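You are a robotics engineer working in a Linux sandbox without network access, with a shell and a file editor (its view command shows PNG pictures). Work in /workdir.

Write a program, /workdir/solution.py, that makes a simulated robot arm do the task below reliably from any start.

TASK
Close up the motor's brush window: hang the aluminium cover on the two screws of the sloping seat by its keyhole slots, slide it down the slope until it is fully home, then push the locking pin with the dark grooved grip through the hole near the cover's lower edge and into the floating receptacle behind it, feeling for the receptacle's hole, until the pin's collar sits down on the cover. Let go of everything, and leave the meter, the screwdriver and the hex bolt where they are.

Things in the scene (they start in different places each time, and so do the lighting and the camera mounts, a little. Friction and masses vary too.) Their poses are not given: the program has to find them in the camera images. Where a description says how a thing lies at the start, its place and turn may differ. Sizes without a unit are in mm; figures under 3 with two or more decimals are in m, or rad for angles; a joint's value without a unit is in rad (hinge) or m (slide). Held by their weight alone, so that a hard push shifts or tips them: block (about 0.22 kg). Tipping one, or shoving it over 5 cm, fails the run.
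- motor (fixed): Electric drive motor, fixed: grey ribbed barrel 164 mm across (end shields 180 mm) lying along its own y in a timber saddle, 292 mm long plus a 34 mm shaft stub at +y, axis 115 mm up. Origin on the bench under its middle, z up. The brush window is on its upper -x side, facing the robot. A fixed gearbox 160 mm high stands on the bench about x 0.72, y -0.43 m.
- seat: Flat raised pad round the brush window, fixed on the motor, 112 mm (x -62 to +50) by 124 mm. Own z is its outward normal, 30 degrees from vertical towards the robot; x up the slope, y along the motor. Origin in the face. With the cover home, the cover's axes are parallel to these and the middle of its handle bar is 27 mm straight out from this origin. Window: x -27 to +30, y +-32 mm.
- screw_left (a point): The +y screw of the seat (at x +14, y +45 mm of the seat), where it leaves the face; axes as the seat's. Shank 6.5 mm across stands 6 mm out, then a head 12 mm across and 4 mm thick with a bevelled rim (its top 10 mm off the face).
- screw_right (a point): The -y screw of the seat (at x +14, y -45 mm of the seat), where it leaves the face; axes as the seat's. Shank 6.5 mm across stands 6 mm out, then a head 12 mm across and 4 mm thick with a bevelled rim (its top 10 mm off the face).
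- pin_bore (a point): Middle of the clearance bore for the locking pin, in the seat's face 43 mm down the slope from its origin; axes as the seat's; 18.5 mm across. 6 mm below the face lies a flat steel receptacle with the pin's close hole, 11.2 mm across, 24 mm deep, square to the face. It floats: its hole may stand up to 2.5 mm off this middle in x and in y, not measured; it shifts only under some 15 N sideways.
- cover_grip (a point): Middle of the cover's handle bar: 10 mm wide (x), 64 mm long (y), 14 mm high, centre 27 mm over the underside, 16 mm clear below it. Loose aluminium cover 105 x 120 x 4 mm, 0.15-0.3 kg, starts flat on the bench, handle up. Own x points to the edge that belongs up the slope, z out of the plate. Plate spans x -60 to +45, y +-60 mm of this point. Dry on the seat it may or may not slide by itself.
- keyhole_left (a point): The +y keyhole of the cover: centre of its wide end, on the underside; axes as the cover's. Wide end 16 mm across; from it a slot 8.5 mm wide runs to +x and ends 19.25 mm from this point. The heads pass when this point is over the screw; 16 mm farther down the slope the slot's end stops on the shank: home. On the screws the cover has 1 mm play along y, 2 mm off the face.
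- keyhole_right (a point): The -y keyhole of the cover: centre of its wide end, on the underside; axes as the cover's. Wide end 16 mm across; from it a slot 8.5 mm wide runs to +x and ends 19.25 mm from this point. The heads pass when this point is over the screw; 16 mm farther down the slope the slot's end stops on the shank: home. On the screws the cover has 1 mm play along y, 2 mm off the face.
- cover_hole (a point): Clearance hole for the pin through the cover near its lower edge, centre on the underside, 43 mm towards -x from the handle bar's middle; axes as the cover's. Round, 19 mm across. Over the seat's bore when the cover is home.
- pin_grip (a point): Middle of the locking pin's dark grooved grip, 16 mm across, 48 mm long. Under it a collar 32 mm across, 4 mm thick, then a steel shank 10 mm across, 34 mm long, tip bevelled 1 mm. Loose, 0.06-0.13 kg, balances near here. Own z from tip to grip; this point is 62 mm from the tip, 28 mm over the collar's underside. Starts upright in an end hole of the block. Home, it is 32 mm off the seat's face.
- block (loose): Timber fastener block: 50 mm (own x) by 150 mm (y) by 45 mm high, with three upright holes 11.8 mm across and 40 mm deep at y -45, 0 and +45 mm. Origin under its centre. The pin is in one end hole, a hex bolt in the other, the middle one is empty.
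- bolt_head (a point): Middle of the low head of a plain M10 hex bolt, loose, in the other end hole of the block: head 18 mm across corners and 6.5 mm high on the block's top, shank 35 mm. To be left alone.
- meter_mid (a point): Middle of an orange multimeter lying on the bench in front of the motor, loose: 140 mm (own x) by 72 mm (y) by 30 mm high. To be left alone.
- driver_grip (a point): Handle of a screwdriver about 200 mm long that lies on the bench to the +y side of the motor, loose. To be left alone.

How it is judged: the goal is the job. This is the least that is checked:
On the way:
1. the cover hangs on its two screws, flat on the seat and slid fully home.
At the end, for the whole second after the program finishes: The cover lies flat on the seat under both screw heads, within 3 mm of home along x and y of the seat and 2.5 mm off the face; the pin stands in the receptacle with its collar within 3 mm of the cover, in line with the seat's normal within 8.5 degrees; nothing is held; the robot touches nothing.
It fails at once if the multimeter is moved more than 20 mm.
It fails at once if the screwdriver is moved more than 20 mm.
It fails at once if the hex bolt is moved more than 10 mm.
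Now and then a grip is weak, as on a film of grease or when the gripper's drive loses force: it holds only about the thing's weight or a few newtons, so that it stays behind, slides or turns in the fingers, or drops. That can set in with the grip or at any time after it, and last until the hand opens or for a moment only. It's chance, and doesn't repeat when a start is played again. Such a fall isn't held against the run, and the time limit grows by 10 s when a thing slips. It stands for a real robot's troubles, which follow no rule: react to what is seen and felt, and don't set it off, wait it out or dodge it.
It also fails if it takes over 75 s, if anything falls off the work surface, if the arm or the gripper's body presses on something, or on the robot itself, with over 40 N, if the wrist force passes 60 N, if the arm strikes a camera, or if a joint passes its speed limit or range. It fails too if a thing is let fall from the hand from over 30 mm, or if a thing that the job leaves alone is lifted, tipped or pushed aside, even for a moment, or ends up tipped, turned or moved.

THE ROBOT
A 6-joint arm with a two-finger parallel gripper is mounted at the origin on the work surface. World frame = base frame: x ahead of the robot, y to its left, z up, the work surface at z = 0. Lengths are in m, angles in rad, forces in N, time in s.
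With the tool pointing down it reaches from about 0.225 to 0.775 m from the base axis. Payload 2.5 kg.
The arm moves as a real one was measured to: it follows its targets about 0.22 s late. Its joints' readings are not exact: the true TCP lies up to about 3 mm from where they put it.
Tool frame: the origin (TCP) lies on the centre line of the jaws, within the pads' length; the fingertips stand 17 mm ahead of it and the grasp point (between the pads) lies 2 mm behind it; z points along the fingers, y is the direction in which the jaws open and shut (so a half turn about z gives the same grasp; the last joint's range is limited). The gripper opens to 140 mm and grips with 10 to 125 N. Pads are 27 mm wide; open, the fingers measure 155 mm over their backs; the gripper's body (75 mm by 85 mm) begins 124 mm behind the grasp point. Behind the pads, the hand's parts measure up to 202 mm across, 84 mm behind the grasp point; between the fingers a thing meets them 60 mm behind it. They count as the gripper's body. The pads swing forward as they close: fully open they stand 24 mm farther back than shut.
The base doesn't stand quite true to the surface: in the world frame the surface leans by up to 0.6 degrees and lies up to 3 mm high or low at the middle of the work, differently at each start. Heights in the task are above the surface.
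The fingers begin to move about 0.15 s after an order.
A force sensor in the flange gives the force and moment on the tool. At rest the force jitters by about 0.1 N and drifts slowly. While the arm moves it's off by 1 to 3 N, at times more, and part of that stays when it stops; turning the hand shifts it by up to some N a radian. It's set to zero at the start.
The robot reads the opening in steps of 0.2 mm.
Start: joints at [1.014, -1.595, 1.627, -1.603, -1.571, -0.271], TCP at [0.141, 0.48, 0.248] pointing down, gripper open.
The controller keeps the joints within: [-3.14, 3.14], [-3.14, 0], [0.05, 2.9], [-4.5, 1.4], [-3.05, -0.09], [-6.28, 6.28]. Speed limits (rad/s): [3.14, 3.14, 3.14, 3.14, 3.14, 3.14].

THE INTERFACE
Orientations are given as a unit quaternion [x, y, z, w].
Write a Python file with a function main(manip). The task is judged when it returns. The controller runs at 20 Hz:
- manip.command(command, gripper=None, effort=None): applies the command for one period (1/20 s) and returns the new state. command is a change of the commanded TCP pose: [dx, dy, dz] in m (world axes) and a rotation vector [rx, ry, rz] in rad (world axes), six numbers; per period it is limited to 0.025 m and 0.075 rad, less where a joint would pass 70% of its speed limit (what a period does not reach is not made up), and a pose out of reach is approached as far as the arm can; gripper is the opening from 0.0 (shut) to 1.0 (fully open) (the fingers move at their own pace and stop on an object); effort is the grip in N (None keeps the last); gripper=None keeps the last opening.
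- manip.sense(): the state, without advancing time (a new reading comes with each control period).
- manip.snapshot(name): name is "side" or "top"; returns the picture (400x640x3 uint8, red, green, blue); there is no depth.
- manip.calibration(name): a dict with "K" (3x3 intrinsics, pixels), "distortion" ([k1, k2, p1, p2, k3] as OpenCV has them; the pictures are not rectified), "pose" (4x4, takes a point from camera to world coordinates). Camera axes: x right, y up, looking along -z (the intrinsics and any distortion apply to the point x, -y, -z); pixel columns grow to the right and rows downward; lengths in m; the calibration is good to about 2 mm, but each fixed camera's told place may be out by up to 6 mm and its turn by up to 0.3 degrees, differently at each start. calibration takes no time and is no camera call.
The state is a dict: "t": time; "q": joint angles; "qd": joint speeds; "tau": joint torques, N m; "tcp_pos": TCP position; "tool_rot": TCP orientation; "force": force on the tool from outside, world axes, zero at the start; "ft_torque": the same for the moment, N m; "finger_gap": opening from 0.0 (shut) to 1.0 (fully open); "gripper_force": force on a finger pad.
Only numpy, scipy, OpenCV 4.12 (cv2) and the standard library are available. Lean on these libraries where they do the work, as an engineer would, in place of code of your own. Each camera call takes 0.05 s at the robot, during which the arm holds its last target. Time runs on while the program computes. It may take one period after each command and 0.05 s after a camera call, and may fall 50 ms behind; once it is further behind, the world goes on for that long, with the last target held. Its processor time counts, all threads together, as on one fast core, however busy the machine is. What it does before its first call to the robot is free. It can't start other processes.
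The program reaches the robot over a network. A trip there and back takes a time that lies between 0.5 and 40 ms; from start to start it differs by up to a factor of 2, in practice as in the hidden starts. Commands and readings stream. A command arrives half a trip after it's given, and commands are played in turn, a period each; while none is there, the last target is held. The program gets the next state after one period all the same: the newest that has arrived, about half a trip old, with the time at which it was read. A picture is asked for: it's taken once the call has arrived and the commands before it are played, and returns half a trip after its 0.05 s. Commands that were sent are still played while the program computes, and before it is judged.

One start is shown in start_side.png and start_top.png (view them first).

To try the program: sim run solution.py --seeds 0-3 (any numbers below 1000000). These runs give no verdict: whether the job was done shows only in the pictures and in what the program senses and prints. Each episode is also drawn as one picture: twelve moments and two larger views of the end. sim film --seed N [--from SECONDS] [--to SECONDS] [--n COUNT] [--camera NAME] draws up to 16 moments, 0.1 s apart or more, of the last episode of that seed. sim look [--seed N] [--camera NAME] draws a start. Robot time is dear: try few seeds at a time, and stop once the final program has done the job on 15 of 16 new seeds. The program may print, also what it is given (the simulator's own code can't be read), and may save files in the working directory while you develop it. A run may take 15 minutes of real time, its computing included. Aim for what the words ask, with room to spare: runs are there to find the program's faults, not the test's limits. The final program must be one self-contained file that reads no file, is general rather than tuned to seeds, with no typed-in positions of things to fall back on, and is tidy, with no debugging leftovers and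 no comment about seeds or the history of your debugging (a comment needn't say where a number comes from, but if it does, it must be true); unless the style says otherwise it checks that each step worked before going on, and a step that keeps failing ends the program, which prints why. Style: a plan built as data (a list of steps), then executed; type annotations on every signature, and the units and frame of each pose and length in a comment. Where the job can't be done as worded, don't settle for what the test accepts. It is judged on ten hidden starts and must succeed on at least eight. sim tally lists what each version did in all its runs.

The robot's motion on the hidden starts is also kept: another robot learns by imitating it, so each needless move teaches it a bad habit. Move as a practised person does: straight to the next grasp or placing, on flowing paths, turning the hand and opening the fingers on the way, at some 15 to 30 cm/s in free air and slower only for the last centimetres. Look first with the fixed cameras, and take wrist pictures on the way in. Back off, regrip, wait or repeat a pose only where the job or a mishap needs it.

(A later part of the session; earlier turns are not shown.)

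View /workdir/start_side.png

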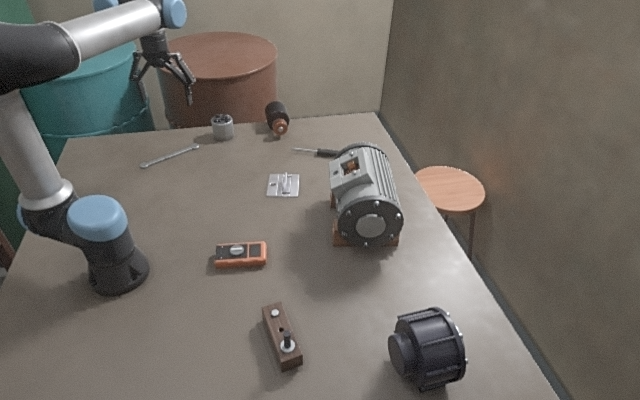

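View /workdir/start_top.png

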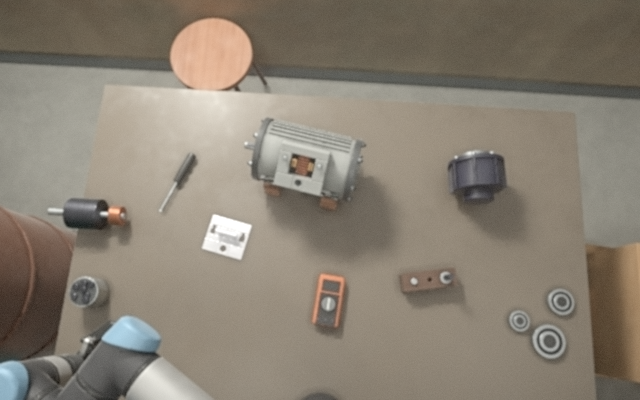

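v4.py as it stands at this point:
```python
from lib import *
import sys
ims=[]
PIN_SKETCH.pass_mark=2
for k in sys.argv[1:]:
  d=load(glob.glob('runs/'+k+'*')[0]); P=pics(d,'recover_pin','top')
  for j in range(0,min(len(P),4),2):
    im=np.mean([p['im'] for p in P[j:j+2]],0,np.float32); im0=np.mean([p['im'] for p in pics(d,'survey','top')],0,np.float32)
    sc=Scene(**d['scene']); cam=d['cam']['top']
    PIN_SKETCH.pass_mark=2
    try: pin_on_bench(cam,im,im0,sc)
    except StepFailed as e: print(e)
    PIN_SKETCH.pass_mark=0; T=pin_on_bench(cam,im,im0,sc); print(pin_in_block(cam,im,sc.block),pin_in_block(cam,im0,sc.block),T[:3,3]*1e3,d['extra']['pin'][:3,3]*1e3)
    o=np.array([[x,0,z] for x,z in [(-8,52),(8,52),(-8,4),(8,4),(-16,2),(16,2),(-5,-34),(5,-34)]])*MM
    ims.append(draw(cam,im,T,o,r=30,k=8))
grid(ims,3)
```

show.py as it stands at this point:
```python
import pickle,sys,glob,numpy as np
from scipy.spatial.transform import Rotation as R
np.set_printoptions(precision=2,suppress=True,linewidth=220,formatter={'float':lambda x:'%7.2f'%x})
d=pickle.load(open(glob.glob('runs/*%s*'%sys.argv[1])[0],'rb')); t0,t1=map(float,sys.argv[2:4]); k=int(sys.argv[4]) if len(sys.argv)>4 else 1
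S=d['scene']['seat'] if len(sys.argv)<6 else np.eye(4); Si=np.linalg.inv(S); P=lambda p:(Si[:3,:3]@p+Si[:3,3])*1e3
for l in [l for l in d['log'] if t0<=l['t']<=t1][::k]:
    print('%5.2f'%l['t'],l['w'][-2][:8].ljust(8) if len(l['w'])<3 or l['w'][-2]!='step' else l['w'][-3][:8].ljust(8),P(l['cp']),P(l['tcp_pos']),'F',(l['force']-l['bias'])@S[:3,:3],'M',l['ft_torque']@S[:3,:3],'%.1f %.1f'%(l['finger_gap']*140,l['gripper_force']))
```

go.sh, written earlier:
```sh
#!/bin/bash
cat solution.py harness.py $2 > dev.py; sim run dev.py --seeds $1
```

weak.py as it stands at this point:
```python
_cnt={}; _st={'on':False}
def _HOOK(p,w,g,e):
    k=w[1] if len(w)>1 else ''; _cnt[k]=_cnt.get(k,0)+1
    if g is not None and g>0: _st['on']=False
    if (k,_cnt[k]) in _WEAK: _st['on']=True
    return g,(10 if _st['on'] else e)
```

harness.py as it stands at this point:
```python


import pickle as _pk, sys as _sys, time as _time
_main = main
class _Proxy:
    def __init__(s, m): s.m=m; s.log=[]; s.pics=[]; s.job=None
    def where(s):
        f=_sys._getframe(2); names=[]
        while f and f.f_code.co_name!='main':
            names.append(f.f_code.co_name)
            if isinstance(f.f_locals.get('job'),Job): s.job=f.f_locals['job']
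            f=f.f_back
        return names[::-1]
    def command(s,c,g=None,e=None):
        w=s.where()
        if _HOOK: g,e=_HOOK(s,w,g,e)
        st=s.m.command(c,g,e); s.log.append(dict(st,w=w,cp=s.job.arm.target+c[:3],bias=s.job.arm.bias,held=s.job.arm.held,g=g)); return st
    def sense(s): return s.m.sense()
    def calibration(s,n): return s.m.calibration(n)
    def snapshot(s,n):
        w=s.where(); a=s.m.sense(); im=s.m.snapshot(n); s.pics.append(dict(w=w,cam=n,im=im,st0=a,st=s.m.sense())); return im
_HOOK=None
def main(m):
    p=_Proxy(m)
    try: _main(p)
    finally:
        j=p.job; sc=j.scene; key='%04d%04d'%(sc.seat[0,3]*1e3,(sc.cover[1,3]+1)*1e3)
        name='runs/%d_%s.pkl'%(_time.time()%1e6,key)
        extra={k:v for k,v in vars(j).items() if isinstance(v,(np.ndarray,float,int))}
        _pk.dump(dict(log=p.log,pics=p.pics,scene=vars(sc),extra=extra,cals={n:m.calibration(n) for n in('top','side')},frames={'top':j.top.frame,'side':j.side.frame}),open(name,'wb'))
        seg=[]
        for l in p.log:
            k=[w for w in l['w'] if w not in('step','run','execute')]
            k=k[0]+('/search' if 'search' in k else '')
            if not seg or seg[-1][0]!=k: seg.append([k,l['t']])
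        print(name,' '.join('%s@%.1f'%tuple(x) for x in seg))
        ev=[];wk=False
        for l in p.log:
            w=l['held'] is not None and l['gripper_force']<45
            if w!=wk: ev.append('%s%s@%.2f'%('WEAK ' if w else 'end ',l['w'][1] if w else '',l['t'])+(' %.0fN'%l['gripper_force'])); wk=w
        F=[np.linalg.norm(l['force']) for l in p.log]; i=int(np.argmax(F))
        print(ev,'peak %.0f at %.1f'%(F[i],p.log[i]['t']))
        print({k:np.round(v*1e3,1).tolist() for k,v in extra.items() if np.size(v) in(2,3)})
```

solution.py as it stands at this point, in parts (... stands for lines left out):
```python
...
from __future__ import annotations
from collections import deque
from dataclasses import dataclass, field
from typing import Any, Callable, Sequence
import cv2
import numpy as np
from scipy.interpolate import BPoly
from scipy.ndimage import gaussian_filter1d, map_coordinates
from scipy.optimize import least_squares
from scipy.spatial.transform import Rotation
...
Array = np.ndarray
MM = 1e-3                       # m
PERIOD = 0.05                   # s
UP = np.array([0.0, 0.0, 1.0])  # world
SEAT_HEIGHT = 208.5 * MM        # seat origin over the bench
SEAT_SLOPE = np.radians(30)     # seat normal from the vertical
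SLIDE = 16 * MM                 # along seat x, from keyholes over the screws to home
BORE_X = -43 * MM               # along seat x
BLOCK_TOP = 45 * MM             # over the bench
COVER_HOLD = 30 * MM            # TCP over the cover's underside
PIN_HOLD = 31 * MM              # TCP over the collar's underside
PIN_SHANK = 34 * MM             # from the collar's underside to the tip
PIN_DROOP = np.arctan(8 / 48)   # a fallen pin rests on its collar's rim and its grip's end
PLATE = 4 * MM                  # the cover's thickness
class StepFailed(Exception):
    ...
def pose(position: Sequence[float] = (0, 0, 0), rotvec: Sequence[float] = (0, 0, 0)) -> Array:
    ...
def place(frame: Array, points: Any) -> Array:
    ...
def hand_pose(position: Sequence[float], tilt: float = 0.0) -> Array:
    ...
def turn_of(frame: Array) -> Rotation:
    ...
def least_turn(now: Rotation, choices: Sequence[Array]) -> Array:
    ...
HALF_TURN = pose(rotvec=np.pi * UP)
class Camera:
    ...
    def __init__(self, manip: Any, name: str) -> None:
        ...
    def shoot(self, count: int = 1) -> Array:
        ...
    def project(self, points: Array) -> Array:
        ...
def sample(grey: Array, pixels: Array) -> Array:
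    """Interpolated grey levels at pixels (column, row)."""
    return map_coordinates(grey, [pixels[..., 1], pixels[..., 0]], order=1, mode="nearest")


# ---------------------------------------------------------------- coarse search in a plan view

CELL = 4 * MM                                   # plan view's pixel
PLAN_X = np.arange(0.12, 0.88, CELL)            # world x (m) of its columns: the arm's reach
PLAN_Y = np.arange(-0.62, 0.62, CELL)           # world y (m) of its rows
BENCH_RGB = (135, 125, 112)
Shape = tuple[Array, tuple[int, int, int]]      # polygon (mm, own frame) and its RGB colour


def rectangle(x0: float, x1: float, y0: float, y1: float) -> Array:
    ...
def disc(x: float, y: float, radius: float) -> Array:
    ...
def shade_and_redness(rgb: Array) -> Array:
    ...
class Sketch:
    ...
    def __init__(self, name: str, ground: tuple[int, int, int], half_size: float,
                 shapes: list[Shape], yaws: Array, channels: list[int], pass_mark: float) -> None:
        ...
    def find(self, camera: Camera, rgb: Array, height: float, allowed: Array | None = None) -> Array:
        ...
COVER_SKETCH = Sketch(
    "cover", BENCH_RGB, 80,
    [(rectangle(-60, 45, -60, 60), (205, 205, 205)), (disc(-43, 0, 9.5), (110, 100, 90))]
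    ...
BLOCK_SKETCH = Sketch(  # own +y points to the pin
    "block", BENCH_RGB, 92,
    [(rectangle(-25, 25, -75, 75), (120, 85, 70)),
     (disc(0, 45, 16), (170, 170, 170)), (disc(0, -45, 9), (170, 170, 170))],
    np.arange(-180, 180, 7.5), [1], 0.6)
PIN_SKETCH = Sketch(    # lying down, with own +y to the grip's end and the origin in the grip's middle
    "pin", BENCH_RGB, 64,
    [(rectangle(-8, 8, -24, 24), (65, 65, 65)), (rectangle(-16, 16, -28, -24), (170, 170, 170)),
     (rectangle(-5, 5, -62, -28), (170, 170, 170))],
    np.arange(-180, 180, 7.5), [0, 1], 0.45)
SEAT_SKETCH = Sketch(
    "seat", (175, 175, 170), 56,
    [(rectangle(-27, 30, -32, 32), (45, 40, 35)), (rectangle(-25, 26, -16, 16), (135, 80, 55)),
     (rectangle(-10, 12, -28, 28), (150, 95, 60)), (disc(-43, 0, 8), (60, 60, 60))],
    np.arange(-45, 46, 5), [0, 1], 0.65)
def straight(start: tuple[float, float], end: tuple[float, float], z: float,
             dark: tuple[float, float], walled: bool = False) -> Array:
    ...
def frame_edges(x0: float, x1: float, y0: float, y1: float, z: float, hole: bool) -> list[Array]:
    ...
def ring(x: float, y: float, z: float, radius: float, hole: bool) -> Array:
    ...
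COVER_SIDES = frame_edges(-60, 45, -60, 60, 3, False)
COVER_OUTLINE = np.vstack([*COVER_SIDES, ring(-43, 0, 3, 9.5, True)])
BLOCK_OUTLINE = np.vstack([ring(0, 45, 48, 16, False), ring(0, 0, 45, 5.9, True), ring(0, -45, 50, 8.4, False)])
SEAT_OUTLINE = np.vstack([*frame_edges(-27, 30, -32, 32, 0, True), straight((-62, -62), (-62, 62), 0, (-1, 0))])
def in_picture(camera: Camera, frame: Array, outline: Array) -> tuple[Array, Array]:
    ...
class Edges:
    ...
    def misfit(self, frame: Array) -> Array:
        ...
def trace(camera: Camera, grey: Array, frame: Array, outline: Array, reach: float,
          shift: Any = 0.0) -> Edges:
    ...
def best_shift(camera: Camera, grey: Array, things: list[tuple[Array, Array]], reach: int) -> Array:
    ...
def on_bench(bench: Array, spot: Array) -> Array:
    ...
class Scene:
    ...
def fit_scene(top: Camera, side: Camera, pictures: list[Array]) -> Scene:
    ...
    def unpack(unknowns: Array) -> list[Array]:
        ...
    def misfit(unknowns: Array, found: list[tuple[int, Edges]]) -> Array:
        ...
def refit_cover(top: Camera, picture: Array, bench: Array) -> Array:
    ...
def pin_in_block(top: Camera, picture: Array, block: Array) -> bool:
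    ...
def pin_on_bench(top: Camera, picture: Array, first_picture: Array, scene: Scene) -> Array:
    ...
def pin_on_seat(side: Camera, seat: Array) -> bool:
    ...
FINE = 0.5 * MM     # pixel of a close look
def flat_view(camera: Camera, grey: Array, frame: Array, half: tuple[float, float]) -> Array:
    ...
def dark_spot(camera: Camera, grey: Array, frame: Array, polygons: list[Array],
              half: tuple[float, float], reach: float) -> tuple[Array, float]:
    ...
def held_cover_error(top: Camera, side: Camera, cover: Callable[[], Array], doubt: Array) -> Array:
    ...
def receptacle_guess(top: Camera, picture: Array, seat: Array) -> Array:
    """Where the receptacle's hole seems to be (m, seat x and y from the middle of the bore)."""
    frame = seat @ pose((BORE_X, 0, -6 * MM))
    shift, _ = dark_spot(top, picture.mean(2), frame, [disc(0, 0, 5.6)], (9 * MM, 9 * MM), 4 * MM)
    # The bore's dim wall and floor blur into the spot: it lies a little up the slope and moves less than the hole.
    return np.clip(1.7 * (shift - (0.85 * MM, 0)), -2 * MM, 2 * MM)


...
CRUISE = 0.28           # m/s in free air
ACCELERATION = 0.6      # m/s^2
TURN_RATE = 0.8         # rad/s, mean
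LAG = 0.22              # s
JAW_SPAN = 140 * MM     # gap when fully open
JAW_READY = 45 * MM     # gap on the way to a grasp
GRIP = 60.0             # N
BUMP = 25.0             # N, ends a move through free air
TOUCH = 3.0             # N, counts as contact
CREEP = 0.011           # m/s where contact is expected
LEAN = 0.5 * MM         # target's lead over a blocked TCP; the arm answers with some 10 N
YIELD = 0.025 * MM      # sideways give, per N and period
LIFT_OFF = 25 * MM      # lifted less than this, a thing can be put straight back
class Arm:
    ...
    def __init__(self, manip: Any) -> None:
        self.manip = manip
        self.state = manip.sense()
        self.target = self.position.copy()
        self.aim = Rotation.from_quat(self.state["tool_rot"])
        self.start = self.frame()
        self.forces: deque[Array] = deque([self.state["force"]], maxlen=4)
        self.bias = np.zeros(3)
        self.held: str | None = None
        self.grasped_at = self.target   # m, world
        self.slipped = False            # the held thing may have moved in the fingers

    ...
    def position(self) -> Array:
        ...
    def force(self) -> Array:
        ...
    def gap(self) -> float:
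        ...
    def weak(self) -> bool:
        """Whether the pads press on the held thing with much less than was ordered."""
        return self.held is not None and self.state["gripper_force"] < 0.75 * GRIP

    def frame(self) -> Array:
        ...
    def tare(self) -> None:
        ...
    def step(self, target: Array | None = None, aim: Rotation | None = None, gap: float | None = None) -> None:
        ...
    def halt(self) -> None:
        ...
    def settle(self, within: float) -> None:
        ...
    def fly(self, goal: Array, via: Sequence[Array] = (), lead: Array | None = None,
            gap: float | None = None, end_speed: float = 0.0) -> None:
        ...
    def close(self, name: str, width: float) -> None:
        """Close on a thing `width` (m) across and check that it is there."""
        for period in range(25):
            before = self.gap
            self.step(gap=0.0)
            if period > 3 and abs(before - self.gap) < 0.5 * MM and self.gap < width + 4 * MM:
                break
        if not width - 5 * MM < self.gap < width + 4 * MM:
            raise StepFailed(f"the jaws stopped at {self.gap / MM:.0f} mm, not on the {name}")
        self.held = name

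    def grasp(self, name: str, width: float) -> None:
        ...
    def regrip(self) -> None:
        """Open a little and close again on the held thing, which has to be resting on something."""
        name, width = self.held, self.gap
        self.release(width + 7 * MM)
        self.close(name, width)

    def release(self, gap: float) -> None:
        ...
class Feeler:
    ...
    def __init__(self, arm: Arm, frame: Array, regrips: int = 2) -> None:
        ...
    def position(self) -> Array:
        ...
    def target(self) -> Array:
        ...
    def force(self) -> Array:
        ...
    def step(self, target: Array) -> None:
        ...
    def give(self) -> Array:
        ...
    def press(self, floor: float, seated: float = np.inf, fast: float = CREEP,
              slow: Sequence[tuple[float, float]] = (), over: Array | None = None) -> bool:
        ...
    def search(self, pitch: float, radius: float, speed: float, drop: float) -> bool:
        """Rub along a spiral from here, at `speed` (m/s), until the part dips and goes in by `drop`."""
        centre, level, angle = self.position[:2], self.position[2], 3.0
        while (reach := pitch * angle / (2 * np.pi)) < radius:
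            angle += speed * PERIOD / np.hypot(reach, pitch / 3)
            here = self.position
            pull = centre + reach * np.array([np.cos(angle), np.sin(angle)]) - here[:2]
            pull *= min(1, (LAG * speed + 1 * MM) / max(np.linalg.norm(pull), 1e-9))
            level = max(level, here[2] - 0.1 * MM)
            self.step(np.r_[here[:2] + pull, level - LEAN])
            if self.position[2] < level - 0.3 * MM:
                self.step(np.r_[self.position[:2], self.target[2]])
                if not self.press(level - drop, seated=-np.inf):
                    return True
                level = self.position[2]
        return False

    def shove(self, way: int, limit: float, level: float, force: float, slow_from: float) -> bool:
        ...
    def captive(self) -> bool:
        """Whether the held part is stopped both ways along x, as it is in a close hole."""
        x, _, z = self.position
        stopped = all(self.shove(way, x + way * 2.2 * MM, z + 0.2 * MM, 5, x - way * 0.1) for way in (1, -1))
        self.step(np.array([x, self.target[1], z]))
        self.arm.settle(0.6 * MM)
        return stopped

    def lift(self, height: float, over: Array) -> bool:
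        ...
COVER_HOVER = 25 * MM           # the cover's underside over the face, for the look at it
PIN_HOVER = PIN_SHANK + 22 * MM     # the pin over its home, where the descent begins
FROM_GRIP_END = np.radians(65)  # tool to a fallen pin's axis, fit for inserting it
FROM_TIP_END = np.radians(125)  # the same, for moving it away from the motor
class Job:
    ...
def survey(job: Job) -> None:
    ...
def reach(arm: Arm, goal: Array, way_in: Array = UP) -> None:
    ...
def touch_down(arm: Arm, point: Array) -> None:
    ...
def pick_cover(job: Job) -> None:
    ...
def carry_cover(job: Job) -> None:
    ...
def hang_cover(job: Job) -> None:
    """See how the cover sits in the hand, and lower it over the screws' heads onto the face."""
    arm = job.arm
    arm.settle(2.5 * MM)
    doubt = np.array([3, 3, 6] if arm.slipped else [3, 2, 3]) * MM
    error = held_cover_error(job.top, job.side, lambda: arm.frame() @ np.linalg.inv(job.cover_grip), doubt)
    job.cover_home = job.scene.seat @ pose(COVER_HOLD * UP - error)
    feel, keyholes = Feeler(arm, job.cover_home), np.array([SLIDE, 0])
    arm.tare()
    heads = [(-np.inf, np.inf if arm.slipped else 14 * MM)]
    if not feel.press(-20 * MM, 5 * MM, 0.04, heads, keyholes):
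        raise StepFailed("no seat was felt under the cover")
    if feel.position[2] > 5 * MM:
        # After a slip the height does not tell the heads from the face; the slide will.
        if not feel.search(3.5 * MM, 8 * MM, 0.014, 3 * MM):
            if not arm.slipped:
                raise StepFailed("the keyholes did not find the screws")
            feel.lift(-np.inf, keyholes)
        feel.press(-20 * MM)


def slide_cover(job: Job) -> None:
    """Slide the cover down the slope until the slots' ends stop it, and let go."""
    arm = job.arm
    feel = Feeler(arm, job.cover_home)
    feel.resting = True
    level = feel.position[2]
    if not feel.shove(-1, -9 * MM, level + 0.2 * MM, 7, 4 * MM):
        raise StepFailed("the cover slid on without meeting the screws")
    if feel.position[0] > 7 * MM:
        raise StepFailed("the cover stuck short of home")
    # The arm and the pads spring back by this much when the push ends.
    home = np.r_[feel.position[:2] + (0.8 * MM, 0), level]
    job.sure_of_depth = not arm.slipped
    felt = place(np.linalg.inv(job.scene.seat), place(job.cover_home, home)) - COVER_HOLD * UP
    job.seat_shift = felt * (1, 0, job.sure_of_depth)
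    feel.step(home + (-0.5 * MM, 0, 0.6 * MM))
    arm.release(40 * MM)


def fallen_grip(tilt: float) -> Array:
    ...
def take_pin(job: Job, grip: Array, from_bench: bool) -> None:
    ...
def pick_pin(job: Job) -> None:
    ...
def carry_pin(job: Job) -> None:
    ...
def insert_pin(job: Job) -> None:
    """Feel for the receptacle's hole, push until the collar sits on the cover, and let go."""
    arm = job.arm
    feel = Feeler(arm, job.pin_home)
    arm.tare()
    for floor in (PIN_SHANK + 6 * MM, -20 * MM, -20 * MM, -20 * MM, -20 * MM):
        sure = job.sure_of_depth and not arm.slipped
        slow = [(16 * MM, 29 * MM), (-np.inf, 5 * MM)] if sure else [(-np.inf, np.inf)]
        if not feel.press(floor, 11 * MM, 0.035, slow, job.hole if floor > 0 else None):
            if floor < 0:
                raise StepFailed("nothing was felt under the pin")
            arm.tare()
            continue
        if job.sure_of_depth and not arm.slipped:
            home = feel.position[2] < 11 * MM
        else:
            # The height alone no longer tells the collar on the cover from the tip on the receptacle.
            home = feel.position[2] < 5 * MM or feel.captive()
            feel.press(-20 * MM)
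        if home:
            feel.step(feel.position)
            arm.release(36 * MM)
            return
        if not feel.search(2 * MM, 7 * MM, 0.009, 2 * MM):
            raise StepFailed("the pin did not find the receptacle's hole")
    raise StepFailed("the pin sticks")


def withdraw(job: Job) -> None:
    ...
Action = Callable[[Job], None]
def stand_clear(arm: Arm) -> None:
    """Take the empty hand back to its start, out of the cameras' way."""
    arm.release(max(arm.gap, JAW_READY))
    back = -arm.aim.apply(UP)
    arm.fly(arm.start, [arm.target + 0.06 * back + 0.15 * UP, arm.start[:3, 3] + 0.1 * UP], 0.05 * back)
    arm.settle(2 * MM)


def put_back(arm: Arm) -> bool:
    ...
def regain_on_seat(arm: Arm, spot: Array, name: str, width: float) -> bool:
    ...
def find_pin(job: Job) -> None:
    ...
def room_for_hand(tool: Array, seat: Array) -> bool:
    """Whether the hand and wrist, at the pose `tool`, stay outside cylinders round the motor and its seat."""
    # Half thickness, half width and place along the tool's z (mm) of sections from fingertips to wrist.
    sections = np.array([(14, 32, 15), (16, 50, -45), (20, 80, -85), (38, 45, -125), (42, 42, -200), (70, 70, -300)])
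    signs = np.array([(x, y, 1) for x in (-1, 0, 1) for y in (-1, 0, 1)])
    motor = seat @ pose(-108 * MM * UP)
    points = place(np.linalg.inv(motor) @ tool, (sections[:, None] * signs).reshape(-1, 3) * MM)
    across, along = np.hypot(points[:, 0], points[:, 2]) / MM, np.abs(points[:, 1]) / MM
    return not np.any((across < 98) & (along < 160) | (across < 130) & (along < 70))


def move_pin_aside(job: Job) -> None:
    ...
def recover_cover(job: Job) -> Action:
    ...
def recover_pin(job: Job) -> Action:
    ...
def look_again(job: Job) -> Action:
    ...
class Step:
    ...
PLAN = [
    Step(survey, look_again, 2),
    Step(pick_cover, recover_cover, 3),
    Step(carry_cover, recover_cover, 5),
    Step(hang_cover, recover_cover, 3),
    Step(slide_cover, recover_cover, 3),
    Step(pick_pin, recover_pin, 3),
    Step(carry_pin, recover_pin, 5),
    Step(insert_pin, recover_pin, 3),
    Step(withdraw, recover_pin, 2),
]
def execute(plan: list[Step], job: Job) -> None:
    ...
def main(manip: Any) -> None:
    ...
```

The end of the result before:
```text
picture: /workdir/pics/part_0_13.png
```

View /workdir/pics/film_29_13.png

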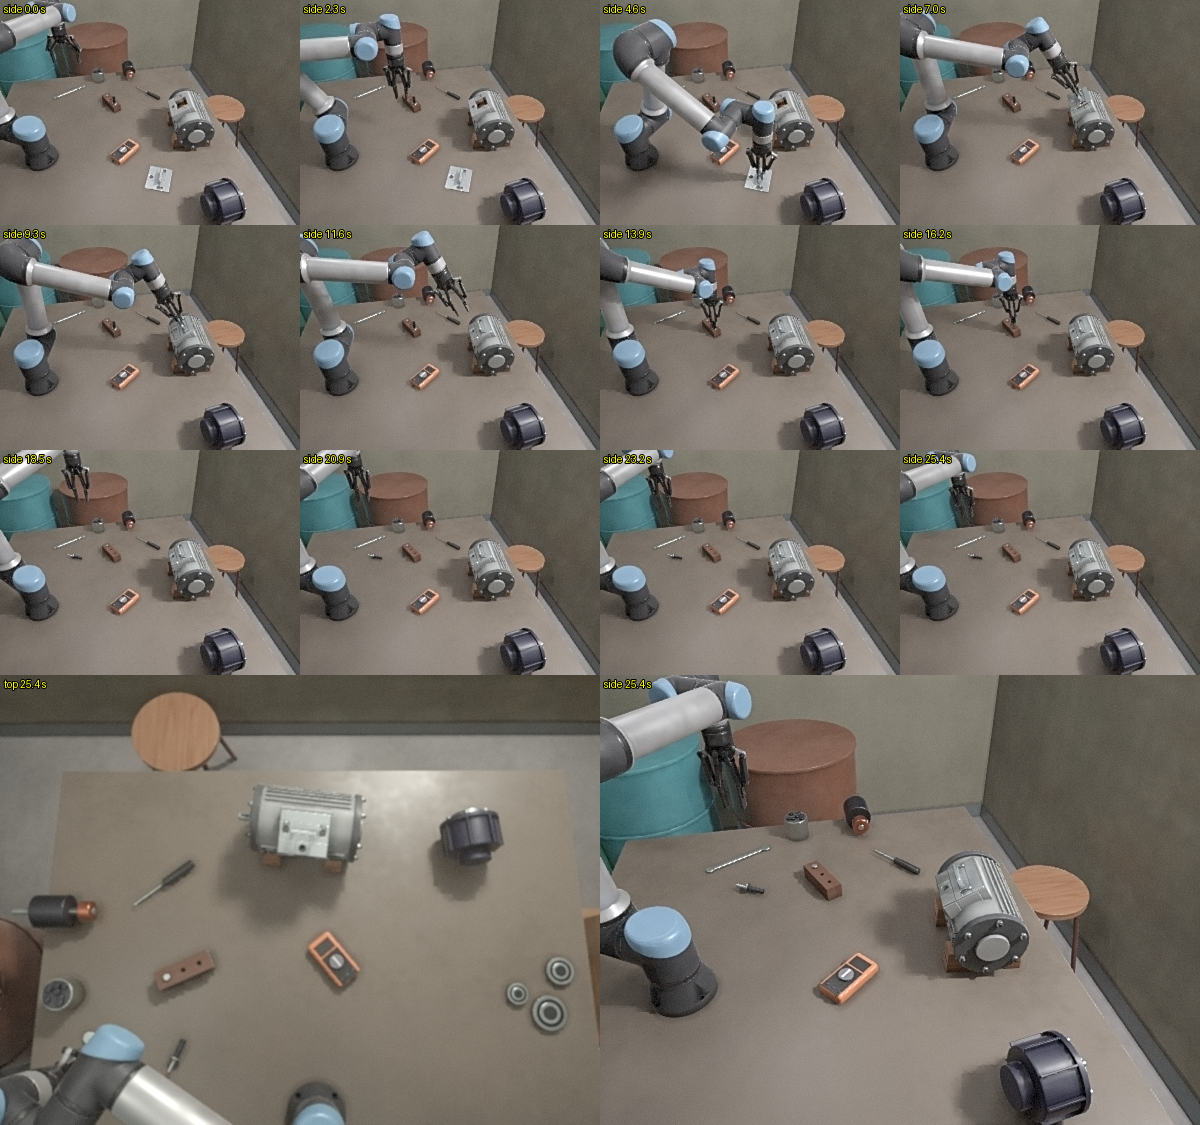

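```bash
cd /workdir; python3 - <<'E'
s=open('solution.py').read()
s=s.replace("np.arange(0.12, 0.88, CELL)  ","np.arange(0.04, 0.86, CELL)  ")
s=s.replace('''    across, along = np.hypot(points[:, 0], points[:, 2]) / MM, np.abs(points[:, 1]) / MM
    return not np.any((across < 98) & (along < 160) | (across < 130) & (along < 70))
''','''    x, y, z = points.T / MM
    in_barrel = (np.hypot(x, z) < 98) & (abs(y) < 160)
    in_seat = (abs(x) < 70) & (abs(y) < 70) & (abs(z - 70) < 50)
    return not np.any(in_barrel | in_seat)
''').replace("stay outside cylinders round the motor and its seat","stay clear of the motor and its seat")
s=s.replace("< 0.75 * GRIP","< 0.88 * GRIP").replace("with much less than","with less than")
s=s.replace("np.clip(1.7 * (shift - (0.85 * MM, 0)), -2 * MM, 2 * MM)","np.clip(1.3 * (shift - (0.85 * MM, 0)), -1.5 * MM, 1.5 * MM)")
s=s.replace("feel.search(2 * MM, 7 * MM, 0.009, 2 * MM)","feel.search(2.2 * MM, 7.5 * MM, 0.011, 2 * MM)")
s=s.replace('''    arm.release(max(arm.gap, JAW_READY))
''','''    if np.linalg.norm(arm.target - arm.start[:3, 3]) < 1 * MM:
        return
    arm.release(JAW_READY)
''')
open('solution.py','w').write(s)
E
python3 v4.py 224006; sed -i "s/return g,(10 if/return (0.0 if _st['on'] else g),(10 if/" weak.py
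(cat weak.py; echo "_WEAK=[('carry_cover',1),('carry_cover',30),('carry_pin',30)]") > h2.py; ./go.sh 15-15 h2.py
./go.sh 12-12 h1.py
(cat drop.py; echo "_DROPS=[('hang_cover',16),('insert_pin',22)]") > h3.py;  ./go.sh 16-17 h3.py
```

```text
the pin is not to be seen (best match 0.77)
False True [134.5 370.6  17.2] [380.2 309.7  45.4]
the pin is not to be seen (best match 0.77)
False True [134.5 370.6  17.2] [380.2 309.7  45.4]
seed 15: ran (20.54 s, 0.43 s of it while the program computed)
  peaks (forces smoothed over 0.04 s; joint_speed as a share of its limit): {'wrist_N': 21.47, 'joint_speed': 0.27}
  printed:
    Done: the cover is home and the pin is in.
    runs/224173_06371250.pkl pick_cover@0.7 carry_cover@3.5 hang_cover@5.6 slide_cover@8.0 pick_pin@9.6 carry_pin@12.6 insert_pin@15.0 withdraw@18.4
    [] peak 25 at 17.9
    {'hole': [0.8, -1.3], 'seat_shift': [2.4, -0.0, -1.3]}
seed 15 drawn, picture: /workdir/pics/film_31_15.png
1 run
seed 12: stopped at 85.00 s: out of time (85.0 s, 1.12 s of it while the program computed)
  peaks (forces smoothed over 0.04 s; joint_speed as a share of its limit): {'wrist_N': 45.79, 'joint_speed': 0.58}
  printed:
    carry_pin: the pin slipped out of the fingers
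    insert_pin: the pin did not find the receptacle's hole
    insert_pin: the pin did not find the receptacle's hole
seed 12 drawn, picture: /workdir/pics/film_32_12.png
1 run
seed 16: ran (26.94 s, 0.68 s of it while the program computed)
  peaks (forces smoothed over 0.04 s; joint_speed as a share of its limit): {'wrist_N': 20.35, 'joint_speed': 0.4}
  printed:
    hang_cover: the jaws stopped at 6 mm, not on the cover
    Done: the cover is home and the pin is in.
    runs/224481_06660749.pkl pick_cover@1.0 carry_cover@5.1 hang_cover@7.3 recover_cover@9.2 slide_cover@10.9 pick_pin@12.2 carry_pin@15.1 insert_pin@17.4 withdraw@24.8
    ['WEAK hang_cover@8.32 0N', 'end @8.57 2N', 'WEAK insert_pin@18.57 0N', 'end @18.82 60N'] peak 23 at 22.2
    {'hole': [0.2, -0.7], 'seat_shift': [2.9, 0.0, -0.0]}
seed 17: ran (49.2 s, 0.75 s of it while the program computed)
  peaks (forces smoothed over 0.04 s; joint_speed as a share of its limit): {'wrist_N': 41.36, 'joint_speed': 0.35}
  printed:
    insert_pin: the pin slipped out of the fingers
    Done: the cover is home and the pin is in.
    runs/224506_06341268.pkl pick_cover@0.9 carry_cover@3.6 hang_cover@6.1 hang_cover/search@8.2 hang_cover@12.2 slide_cover@14.2 pick_pin@15.8 carry_pin@18.6 insert_pin@20.8 recover_pin@22.4 pick_pin@29.4 carry_pin@34.9 insert_pin@38.5 insert_pin/search@43.3 insert_pin@44.4 withdraw@47.0
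    ['WEAK hang_cover@7.10 0N', 'end @7.40 62N', 'WEAK insert_pin@22.00 0N', 'end @22.35 0N'] peak 41 at 11.3
    {'hole': [-1.1, -1.3], 'seat_shift': [5.6, -0.0, 0.0]}
seed 16 drawn, picture: /workdir/pics/film_34_16.png
seed 17 drawn, picture: /workdir/pics/film_34_17.png
2 run
```

View /workdir/pics/film_32_12.png

View /workdir/pics/film_34_17.png

```bash
cd /workdir; ls runs; python3 show.py 224481 8.2 12.2 3; python3 show.py 224506 6.9 14.2 4;  python3 show.py 224173 3.4 4.2 2
```

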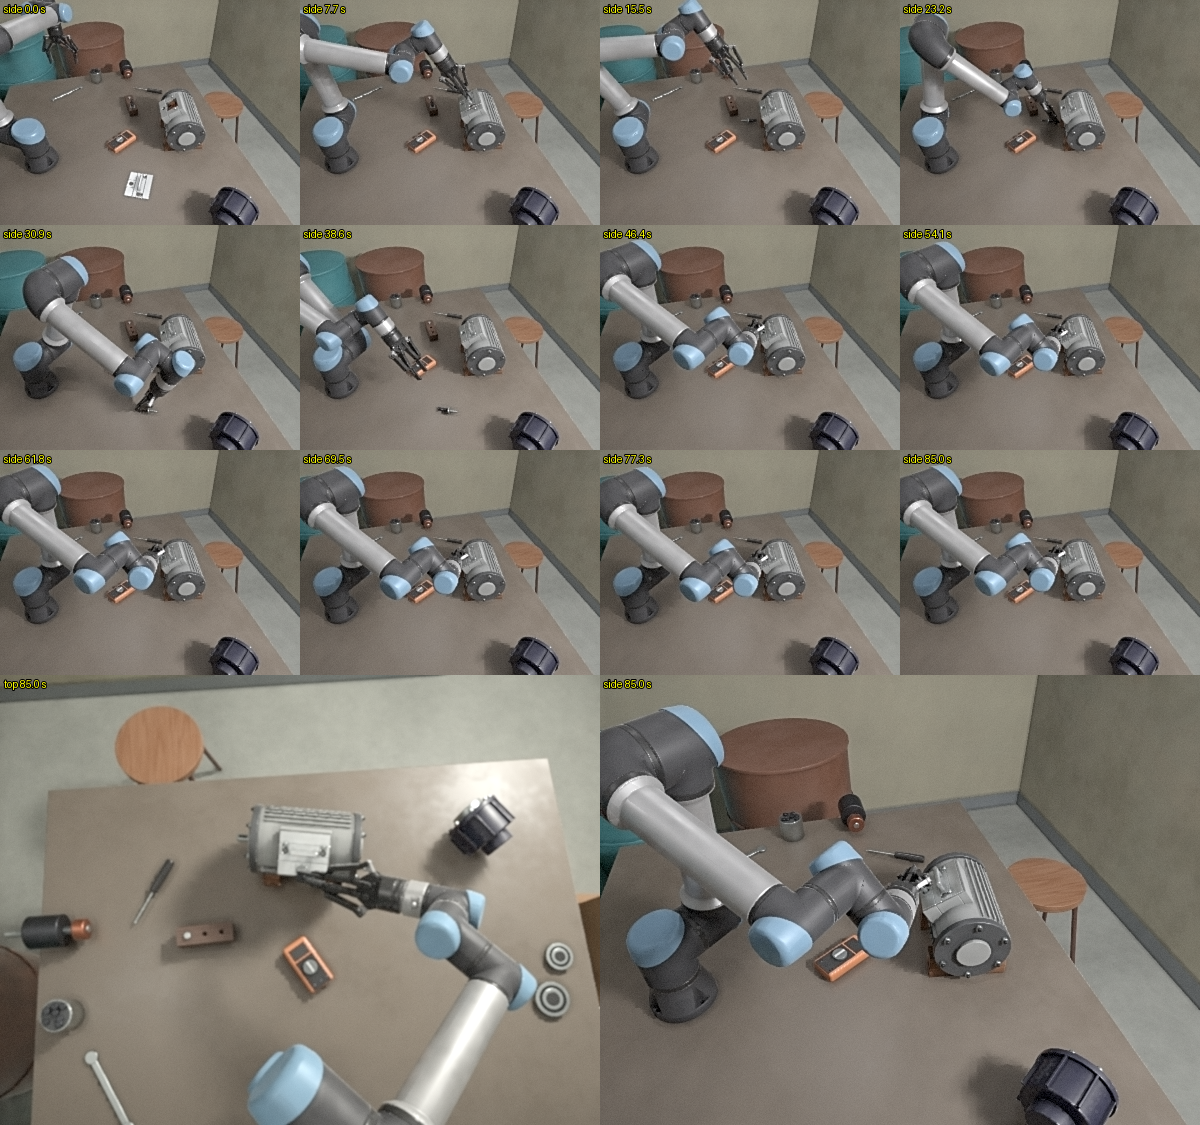

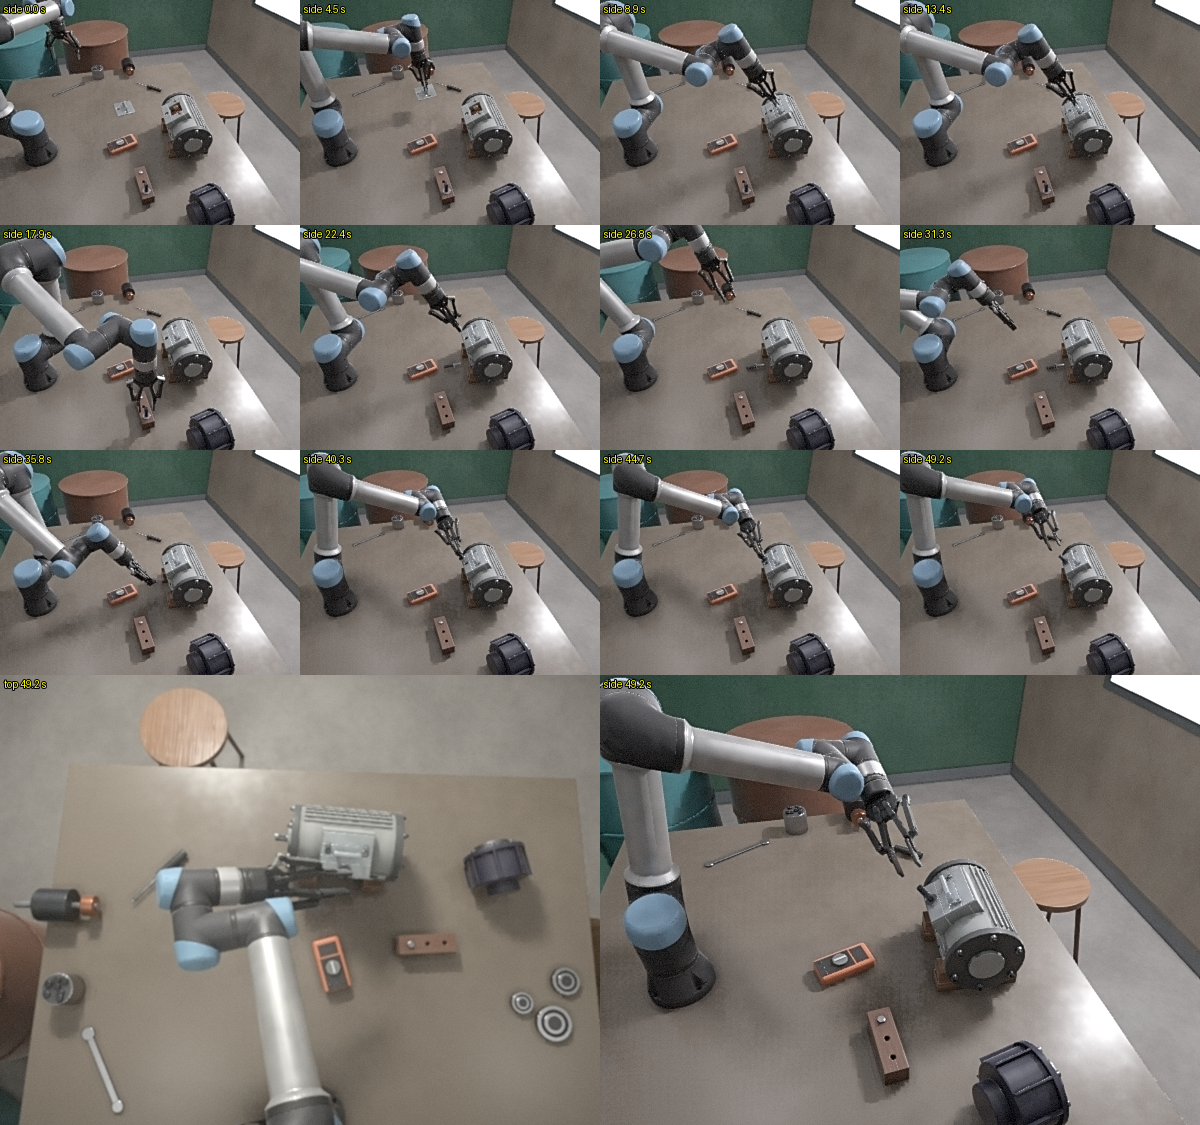

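```text
223613_06610749.pkl
223613_06631294.pkl
223614_06371260.pkl
223632_06570694.pkl
223669_06511282.pkl
223672_06361319.pkl
223802_06350806.pkl
223803_06321276.pkl
223825_06850829.pkl
223997_06350758.pkl
224006_06890769.pkl
224060_06611307.pkl
224173_06371250.pkl
224481_06660749.pkl
224506_06341268.pkl
 8.22 press    [  18.37    1.58   38.25] [  17.84    1.57   41.57] F [   0.15   -0.35    0.41] M [  -0.01    1.31    0.04] 7.1 60.5
 8.37 press    [  18.38    1.58   36.60] [  18.26    1.58   39.35] F [   1.30   -0.17    2.82] M [  -0.01    0.86    0.03] 25.3 0.0
 8.52 halt     [  18.23    1.57   38.14] [  18.16    1.57   37.57] F [  -2.57   -0.32    4.71] M [  -0.01    1.87    0.05] 22.2 1.1
 8.67 release  [  18.23    1.57   38.14] [  18.35    1.55   37.38] F [  -0.05   -0.11    2.69] M [  -0.01    1.17    0.04] 6.5 60.3
 8.82 close    [  18.23    1.57   38.14] [  18.00    1.56   37.70] F [  -0.02    0.65    1.29] M [   0.13    1.31    0.04] 29.0 0.7
 8.97 close    [  18.23    1.57   38.14] [  17.92    1.56   37.91] F [  -2.05   -0.11    4.02] M [  -0.04    1.81    0.05] 23.2 1.0
 9.12 close    [  18.23    1.57   38.14] [  18.35    1.57   38.32] F [   0.38    0.47    5.13] M [   0.08    1.20    0.06] 6.4 61.1
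 9.27 release  [  18.23    1.57   38.14] [  18.35    1.57   38.32] F [   0.62    0.50    5.43] M [   0.08    1.15    0.06] 6.4 61.0
 9.42 press    [  17.23    1.58   37.59] [  18.02    1.57   38.05] F [  -2.83   -0.17   -2.88] M [  -0.01    1.66    0.06] 35.0 0.8
 9.57 press    [  14.17    1.58   35.94] [  17.57    1.57   37.79] F [  -0.07   -0.40   -0.35] M [   0.01    1.07    0.04] 36.0 0.3
 9.72 press    [  11.17    1.58   34.29] [  15.49    1.57   36.66] F [   0.07   -0.40   -0.99] M [   0.02    0.86    0.04] 36.0 0.0
 9.87 press    [  10.32    1.58   32.64] [  12.79    1.58   35.14] F [   0.94   -0.62   -1.03] M [  -0.01    0.86    0.04] 36.0 0.0
10.02 press    [  10.32    1.58   30.99] [  11.09    1.58   33.53] F [   0.77   -0.63   -0.75] M [   0.00    0.85    0.05] 36.0 0.0
10.17 press    [  10.32    1.58   29.34] [  10.54    1.64   31.90] F [   0.38   -0.54   -1.53] M [   0.01    0.86    0.04] 36.0 0.0
10.32 press    [  10.32    1.58   27.69] [  10.38    1.58   30.25] F [   0.30   -0.48   -1.64] M [   0.01    0.87    0.03] 36.0 0.0
10.47 close    [  10.32    1.58   27.14] [  10.34    1.58   28.61] F [   0.45   -0.15   -1.46] M [   0.03    0.87    0.05] 36.0 0.0
10.62 close    [  10.32    1.58   27.14] [  10.15    1.58   27.56] F [  -2.62   -1.14   -0.04] M [  -0.05    1.61    0.03] 17.8 0.8
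10.77 press    [  10.29    1.58   27.15] [  10.51    1.59   27.65] F [  -3.05   -0.22    7.42] M [   0.16    1.97    0.05] 7.3 62.0
10.92 shove    [   8.67    1.58   27.84] [  10.51    1.61   27.64] F [  -2.87    0.03    8.10] M [   0.21    2.00    0.05] 7.3 62.0
11.07 shove    [   5.12    1.58   27.84] [   9.54    1.53   27.70] F [   0.10   -0.93    0.42] M [   0.01    0.97    0.04] 7.3 61.2
11.22 shove    [   3.47    1.58   27.84] [   6.67    1.57   27.73] F [   0.23   -0.41   -1.03] M [   0.02    1.10    0.05] 7.3 61.1
11.37 shove    [   1.82    1.58   27.84] [   4.45    1.58   27.74] F [  -0.50   -0.10   -1.93] M [   0.03    1.13    0.06] 7.3 61.0
11.52 shove    [   0.17    1.58   27.84] [   2.93    1.57   27.83] F [   4.07   -0.46   -4.14] M [  -0.05   -0.29    0.24] 7.3 60.8
11.67 shove    [   0.72    1.58   27.84] [   2.27    1.57   28.31] F [  10.86   -0.66   -5.83] M [  -0.02   -2.77    0.27] 7.3 60.6
11.82 shove    [   0.31    1.58   27.84] [   2.06    1.57   28.57] F [  13.00   -0.54   -6.74] M [  -0.01   -3.44    0.27] 7.3 60.6
11.97 release  [   2.37    1.57   28.24] [   2.08    1.59   28.58] F [  12.57   -0.58   -6.53] M [  -0.01   -3.30    0.26] 7.3 60.6
12.12 release  [   2.37    1.57   28.24] [   2.30    1.60   28.48] F [  -0.29   -0.24   -1.10] M [   0.03    0.93    0.04] 13.2 0.0
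 6.90 press    [  22.10   -0.55   37.90] [  20.63   -0.53   43.97] F [   0.21    0.07   -0.59] M [  -0.01    1.29    0.01] 7.1 60.4
 7.10 press    [  22.10   -0.55   35.70] [  21.58   -0.54   38.79] F [   1.06   -0.10    1.34] M [  -0.03    0.98    0.01] 13.0 0.0
 7.30 press    [  22.10   -0.55   33.50] [  21.89   -0.57   36.15] F [  -1.67   -0.04    2.02] M [  -0.08    1.62    0.02] 22.2 0.5
 7.50 press    [  21.87   -0.55   35.08] [  23.23   -0.70   35.54] F [  -5.92    1.00   31.50] M [   0.28    3.54   -0.03] 6.5 63.1
 7.70 press    [  21.73   -0.55   35.20] [  23.00   -0.71   35.73] F [   2.18   -0.52   11.15] M [  -0.06    0.62   -0.00] 6.5 61.1
 7.90 press    [  21.84   -0.55   35.27] [  22.49   -0.65   35.78] F [   1.67   -0.40    8.68] M [  -0.06    0.78    0.00] 6.5 60.8
 8.10 press    [  21.93   -0.55   35.29] [  22.42   -0.64   35.80] F [   1.70   -0.42    8.03] M [  -0.06    0.83    0.01] 6.5 60.7
 8.30 search   [  21.42   -2.61   35.30] [  22.01   -0.82   35.79] F [   1.72    0.68    7.76] M [   0.30    0.93    0.00] 6.5 60.7
 8.50 search   [  23.81   -3.06   35.30] [  22.03   -2.05   35.79] F [  -1.21    1.91   10.26] M [   0.54    1.72   -0.01] 6.5 60.9
 8.70 search   [  25.63   -1.30   35.30] [  23.75   -2.74   35.78] F [  -2.39    0.25   10.02] M [  -0.03    2.05    0.00] 6.5 61.0
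 8.90 search   [  25.59    1.28   35.30] [  25.48   -1.69   35.79] F [  -1.37   -1.68    9.33] M [  -0.51    1.71    0.01] 6.5 60.9
 9.10 search   [  23.80    3.21   35.30] [  25.77    0.56   35.80] F [   0.70   -2.26    7.56] M [  -0.48    1.25    0.01] 6.5 60.7
 9.30 search   [  21.18    3.63   35.30] [  24.42    2.54   35.80] F [   1.45   -0.79    7.53] M [  -0.28    0.97    0.02] 6.5 60.7
 9.50 search   [  18.78    2.45   35.30] [  22.09    3.24   35.80] F [   1.30    0.03    7.08] M [  -0.01    0.88    0.01] 6.5 60.7
 9.70 search   [  17.40    0.15   35.30] [  19.78    2.51   35.80] F [   1.37    0.45    6.81] M [   0.32    0.97   -0.01] 6.5 60.7
 9.90 search   [  17.39   -2.55   35.30] [  18.29    0.58   35.81] F [   0.66    1.12    8.24] M [   0.51    1.13   -0.01] 6.5 60.8
10.10 search   [  18.71   -4.92   35.30] [  18.02   -1.91   35.80] F [  -0.15    2.09    9.18] M [   0.59    1.44    0.00] 6.5 60.9
10.30 search   [  20.99   -6.39   35.30] [  19.01   -4.26   35.79] F [  -0.99    2.08   10.20] M [   0.49    1.75    0.01] 6.5 60.9
10.50 search   [  23.70   -6.69   35.30] [  20.89   -5.13   35.78] F [  -4.39    7.44   13.48] M [   2.47    2.79   -0.01] 6.5 61.3
10.70 search   [  26.28   -5.78   35.30] [  23.39   -5.18   35.78] F [  -6.45    9.04   15.83] M [   3.00    3.40   -0.02] 6.5 61.5
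10.90 search   [  28.24   -3.88   35.30] [  24.82   -4.79   35.75] F [ -22.16    6.47   31.22] M [   2.40    8.69    0.21] 6.4 63.1
11.10 search   [  29.27   -1.35   35.30] [  26.52   -3.23   35.76] F [ -22.58    6.93   31.62] M [   2.16    9.08    0.24] 6.4 63.1
11.30 search   [  29.23    1.40   35.30] [  27.54   -1.80   35.77] F [ -25.14   -1.68   32.95] M [  -0.52    9.84    0.29] 6.4 63.3
11.50 search   [  28.05    2.96   35.30] [  27.63   -0.80   35.77] F [ -23.26  -11.03   29.55] M [  -3.45    9.10    0.31] 6.4 62.9
11.70 search   [  26.49    4.61   35.30] [  27.29    1.19   35.79] F [ -14.87   -8.54   21.85] M [  -2.50    6.37    0.29] 6.4 62.1
11.90 search   [  24.45    5.94   35.30] [  26.57    2.90   35.80] F [  -4.27  -10.17   11.38] M [  -3.08    3.00    0.21] 6.5 61.1
12.10 search   [  22.06    6.35   35.30] [  24.91    4.32   35.79] F [  -1.59   -7.89   10.12] M [  -2.31    2.18    0.16] 6.5 60.9
12.30 lift     [  24.34    4.49   36.29] [  23.44    5.12   35.83] F [   0.93   -3.91    5.71] M [  -1.12    1.24    0.05] 6.5 60.5
12.50 lift     [  24.02    3.77   36.29] [  23.70    4.70   35.92] F [  -0.01   -0.20    0.12] M [  -0.05    1.37    0.02] 6.5 60.0
12.70 lift     [  23.70    3.05   36.29] [  23.71    3.93   36.03] F [   0.31   -0.09    0.32] M [   0.01    1.29   -0.00] 6.5 60.0
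12.90 lift     [  23.38    2.33   36.29] [  23.45    3.19   36.06] F [   0.37   -0.20   -0.05] M [   0.01    1.30   -0.00] 6.5 60.0
13.10 lift     [  23.06    1.61   36.29] [  23.14    2.47   36.07] F [   0.26    0.09   -0.20] M [   0.00    1.32   -0.00] 6.5 60.0
13.30 lift     [  22.74    0.89   36.29] [  22.82    1.75   36.07] F [   0.34   -0.21    0.04] M [   0.00    1.32   -0.01] 6.5 60.0
13.50 lift     [  22.42    0.17   36.29] [  22.50    1.03   36.07] F [   0.36   -0.01    0.10] M [  -0.01    1.31    0.00] 6.5 60.0
13.70 lift     [  22.10   -0.55   36.29] [  22.18    0.31   36.07] F [  -0.10   -0.17   -0.10] M [   0.00    1.31    0.00] 6.5 60.0
13.90 press    [  22.10   -0.55   34.09] [  22.03   -0.30   35.86] F [  -1.46    0.20    4.99] M [   0.14    1.65   -0.00] 6.5 60.5
14.10 press    [  21.92   -0.55   35.27] [  22.49   -0.47   35.78] F [  -1.94    0.93   12.04] M [   0.29    2.00   -0.01] 6.5 61.1
 3.43 close    [-290.20  140.87  -38.57] [-289.65  141.06  -38.22] F [   2.41   -0.63    8.07] M [  -0.21    0.47    0.12] 7.0 61.3
 3.53 fly      [-287.94  140.89  -34.67] [-289.64  141.06  -38.21] F [   1.80   -0.02    6.42] M [  -0.12    0.33    0.08] 7.0 61.1
 3.63 fly      [-282.68  140.94  -25.59] [-289.72  140.80  -37.44] F [  -2.65    0.24   -1.57] M [  -0.01   -0.02    0.02] 7.0 60.3
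 3.73 fly      [-274.30  140.90  -11.37] [-287.61  140.75  -33.59] F [  -2.51    0.66   -1.29] M [  -0.00   -0.03    0.03] 7.0 60.3
 3.83 fly      [-262.20  140.12    7.57] [-282.83  140.79  -25.58] F [  -2.60   -0.08   -2.01] M [   0.01   -0.02    0.02] 7.0 60.3
 3.93 fly      [-246.27  137.93   29.87] [-274.92  140.71  -13.01] F [  -1.86   -0.35   -1.51] M [   0.02   -0.01    0.01] 7.0 60.3
 4.03 fly      [-228.76  134.21   51.39] [-263.42  139.95    3.85] F [  -1.67    0.99   -1.13] M [   0.03    0.01    0.01] 7.0 60.3
 4.13 fly      [-209.95  128.90   71.43] [-248.90  138.11   23.43] F [  -2.17   -0.59   -0.96] M [   0.03    0.09    0.00] 7.0 60.3
```

```bash
cd /workdir; python3 - <<'E'
s=open('solution.py').read()
a=s.index("        x, _, z = self.position\n        stopped"); b=s.index("        self.step(np.array([x, self.target[1], z]))")
s=s[:a]+'''        x, _, z = self.position
        stopped = (self.shove(1, x + 4 * MM, z + 0.5 * MM, 5, -np.inf)
                   and self.shove(-1, self.position[0] - 5.5 * MM, z + 0.5 * MM, 5, np.inf))
'''+s[b:]
s=s.replace('''            pull *= min(1, (LAG * speed + 1 * MM) / max(np.linalg.norm(pull), 1e-9))
''','''            lead = 1 * MM if np.hypot(*self.force[:2]) > 7 else 1 * MM + LAG * speed
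            pull *= min(1, lead / max(np.linalg.norm(pull), 1e-9))
''')
s=s.replace('''        self.held = name

''','''        self.held, self.width = name, width

''').replace('''        name, width = self.held, self.gap
        self.release(width + 7 * MM)
        self.close(name, width)''','''        name = self.held
        self.release(self.width + 7 * MM)
        self.close(name, self.width)''').replace('''        self.held: str | None = None
''','''        self.held: str | None = None
        self.width = 0.0                # m, of the held thing between the jaws
''')
a=s.index("    heads = [(-np.inf"); b=s.index("def slide_cover")
s=s[:a]+'''    heads = [(-np.inf, np.inf if arm.slipped else 14 * MM)]
    job.sure_of_depth &= not arm.slipped
    arm.slipped = False
    if not feel.press(-20 * MM, 5 * MM, 0.04, heads, keyholes):
        raise StepFailed("no seat was felt under the cover")
    # After a fresh slip the height does not tell the heads from the face; the slide's end stop will.
    if feel.position[2] > 5 * MM and not arm.slipped:
        if not feel.search(3.5 * MM, 8 * MM, 0.014, 3 * MM):
            if job.sure_of_depth:
                raise StepFailed("the keyholes did not find the screws")
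            feel.lift(-np.inf, keyholes)
        feel.press(-20 * MM)


'''+s[b:]
s=s.replace("    job.sure_of_depth = not arm.slipped\n","    job.sure_of_depth &= not arm.slipped\n")
open('solution.py','w').write(s)
h=open('harness.py').read()
h=h.replace("        st=s.m.command(c,g,e);","        if s.log and s.log[-1]['t']>74: raise SystemExit\n        st=s.m.command(c,g,e)\n        if _FAKE[0]: st=dict(st,gripper_force=min(st['gripper_force'],30.))\n        pass;").replace("_HOOK=None","_HOOK=None; _FAKE=[False]")
open('harness.py','w').write(h)
E
cat > weak.py <<'E'
_cnt={}
def _HOOK(p,w,g,e):
    k=w[1] if len(w)>1 else ''; _cnt[k]=_cnt.get(k,0)+1
    if g is not None and g>0: _FAKE[0]=False
    if (k,_cnt[k]) in _WEAK: _FAKE[0]=True
    return g,e
E
(cat weak.py; echo "_WEAK=[('carry_cover',3),('carry_cover',30),('carry_pin',30)]") > h2.py; ./go.sh 18-18 h2.py; ./go.sh 12-12 h1.py
```

```text
seed 18: ran (33.04 s, 0.54 s of it while the program computed)
  peaks (forces smoothed over 0.04 s; joint_speed as a share of its limit): {'wrist_N': 18.43, 'joint_speed': 0.3}
  printed:
    carry_cover: the grip on the cover is weak
    Done: the cover is home and the pin is in.
    runs/224608_06361309.pkl pick_cover@0.8 carry_cover@3.5 recover_cover@3.7 pick_cover@4.2 carry_cover@4.6 hang_cover@7.0 slide_cover@12.3 pick_pin@13.8 carry_pin@16.9 insert_pin@19.5 insert_pin/search@26.9 insert_pin@28.2 withdraw@30.9
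    ['WEAK carry_cover@3.59 30N', 'end @3.94 61N', 'WEAK carry_cover@5.89 30N', 'end @11.72 63N', 'WEAK carry_pin@18.37 30N', 'end @24.52 60N'] peak 18 at 30.3
    {'hole': [-0.5, -0.7], 'seat_shift': [2.9, 0.0, 0.0]}
seed 18 drawn, picture: /workdir/pics/film_35_18.png
1 run
seed 12: ran (53.67 s, 1.21 s of it while the program computed)
  peaks (forces smoothed over 0.04 s; joint_speed as a share of its limit): {'wrist_N': 27.56, 'joint_speed': 0.66}
  printed:
    carry_pin: the pin slipped out of the fingers
    Done: the cover is home and the pin is in.
    runs/224687_06350758.pkl pick_cover@1.1 carry_cover@5.1 hang_cover@7.5 slide_cover@9.6 pick_pin@11.3 carry_pin@13.9 recover_pin@15.3 pick_pin@36.1 carry_pin@42.0 insert_pin@45.4 withdraw@51.5
    ['WEAK carry_pin@14.64 25N', 'end @15.34 0N'] peak 29 at 23.8
    {'hole': [-0.5, 1.3], 'seat_shift': [5.6, 0.0, -2.5]}
seed 12 drawn, picture: /workdir/pics/film_36_12.png
1 run
```

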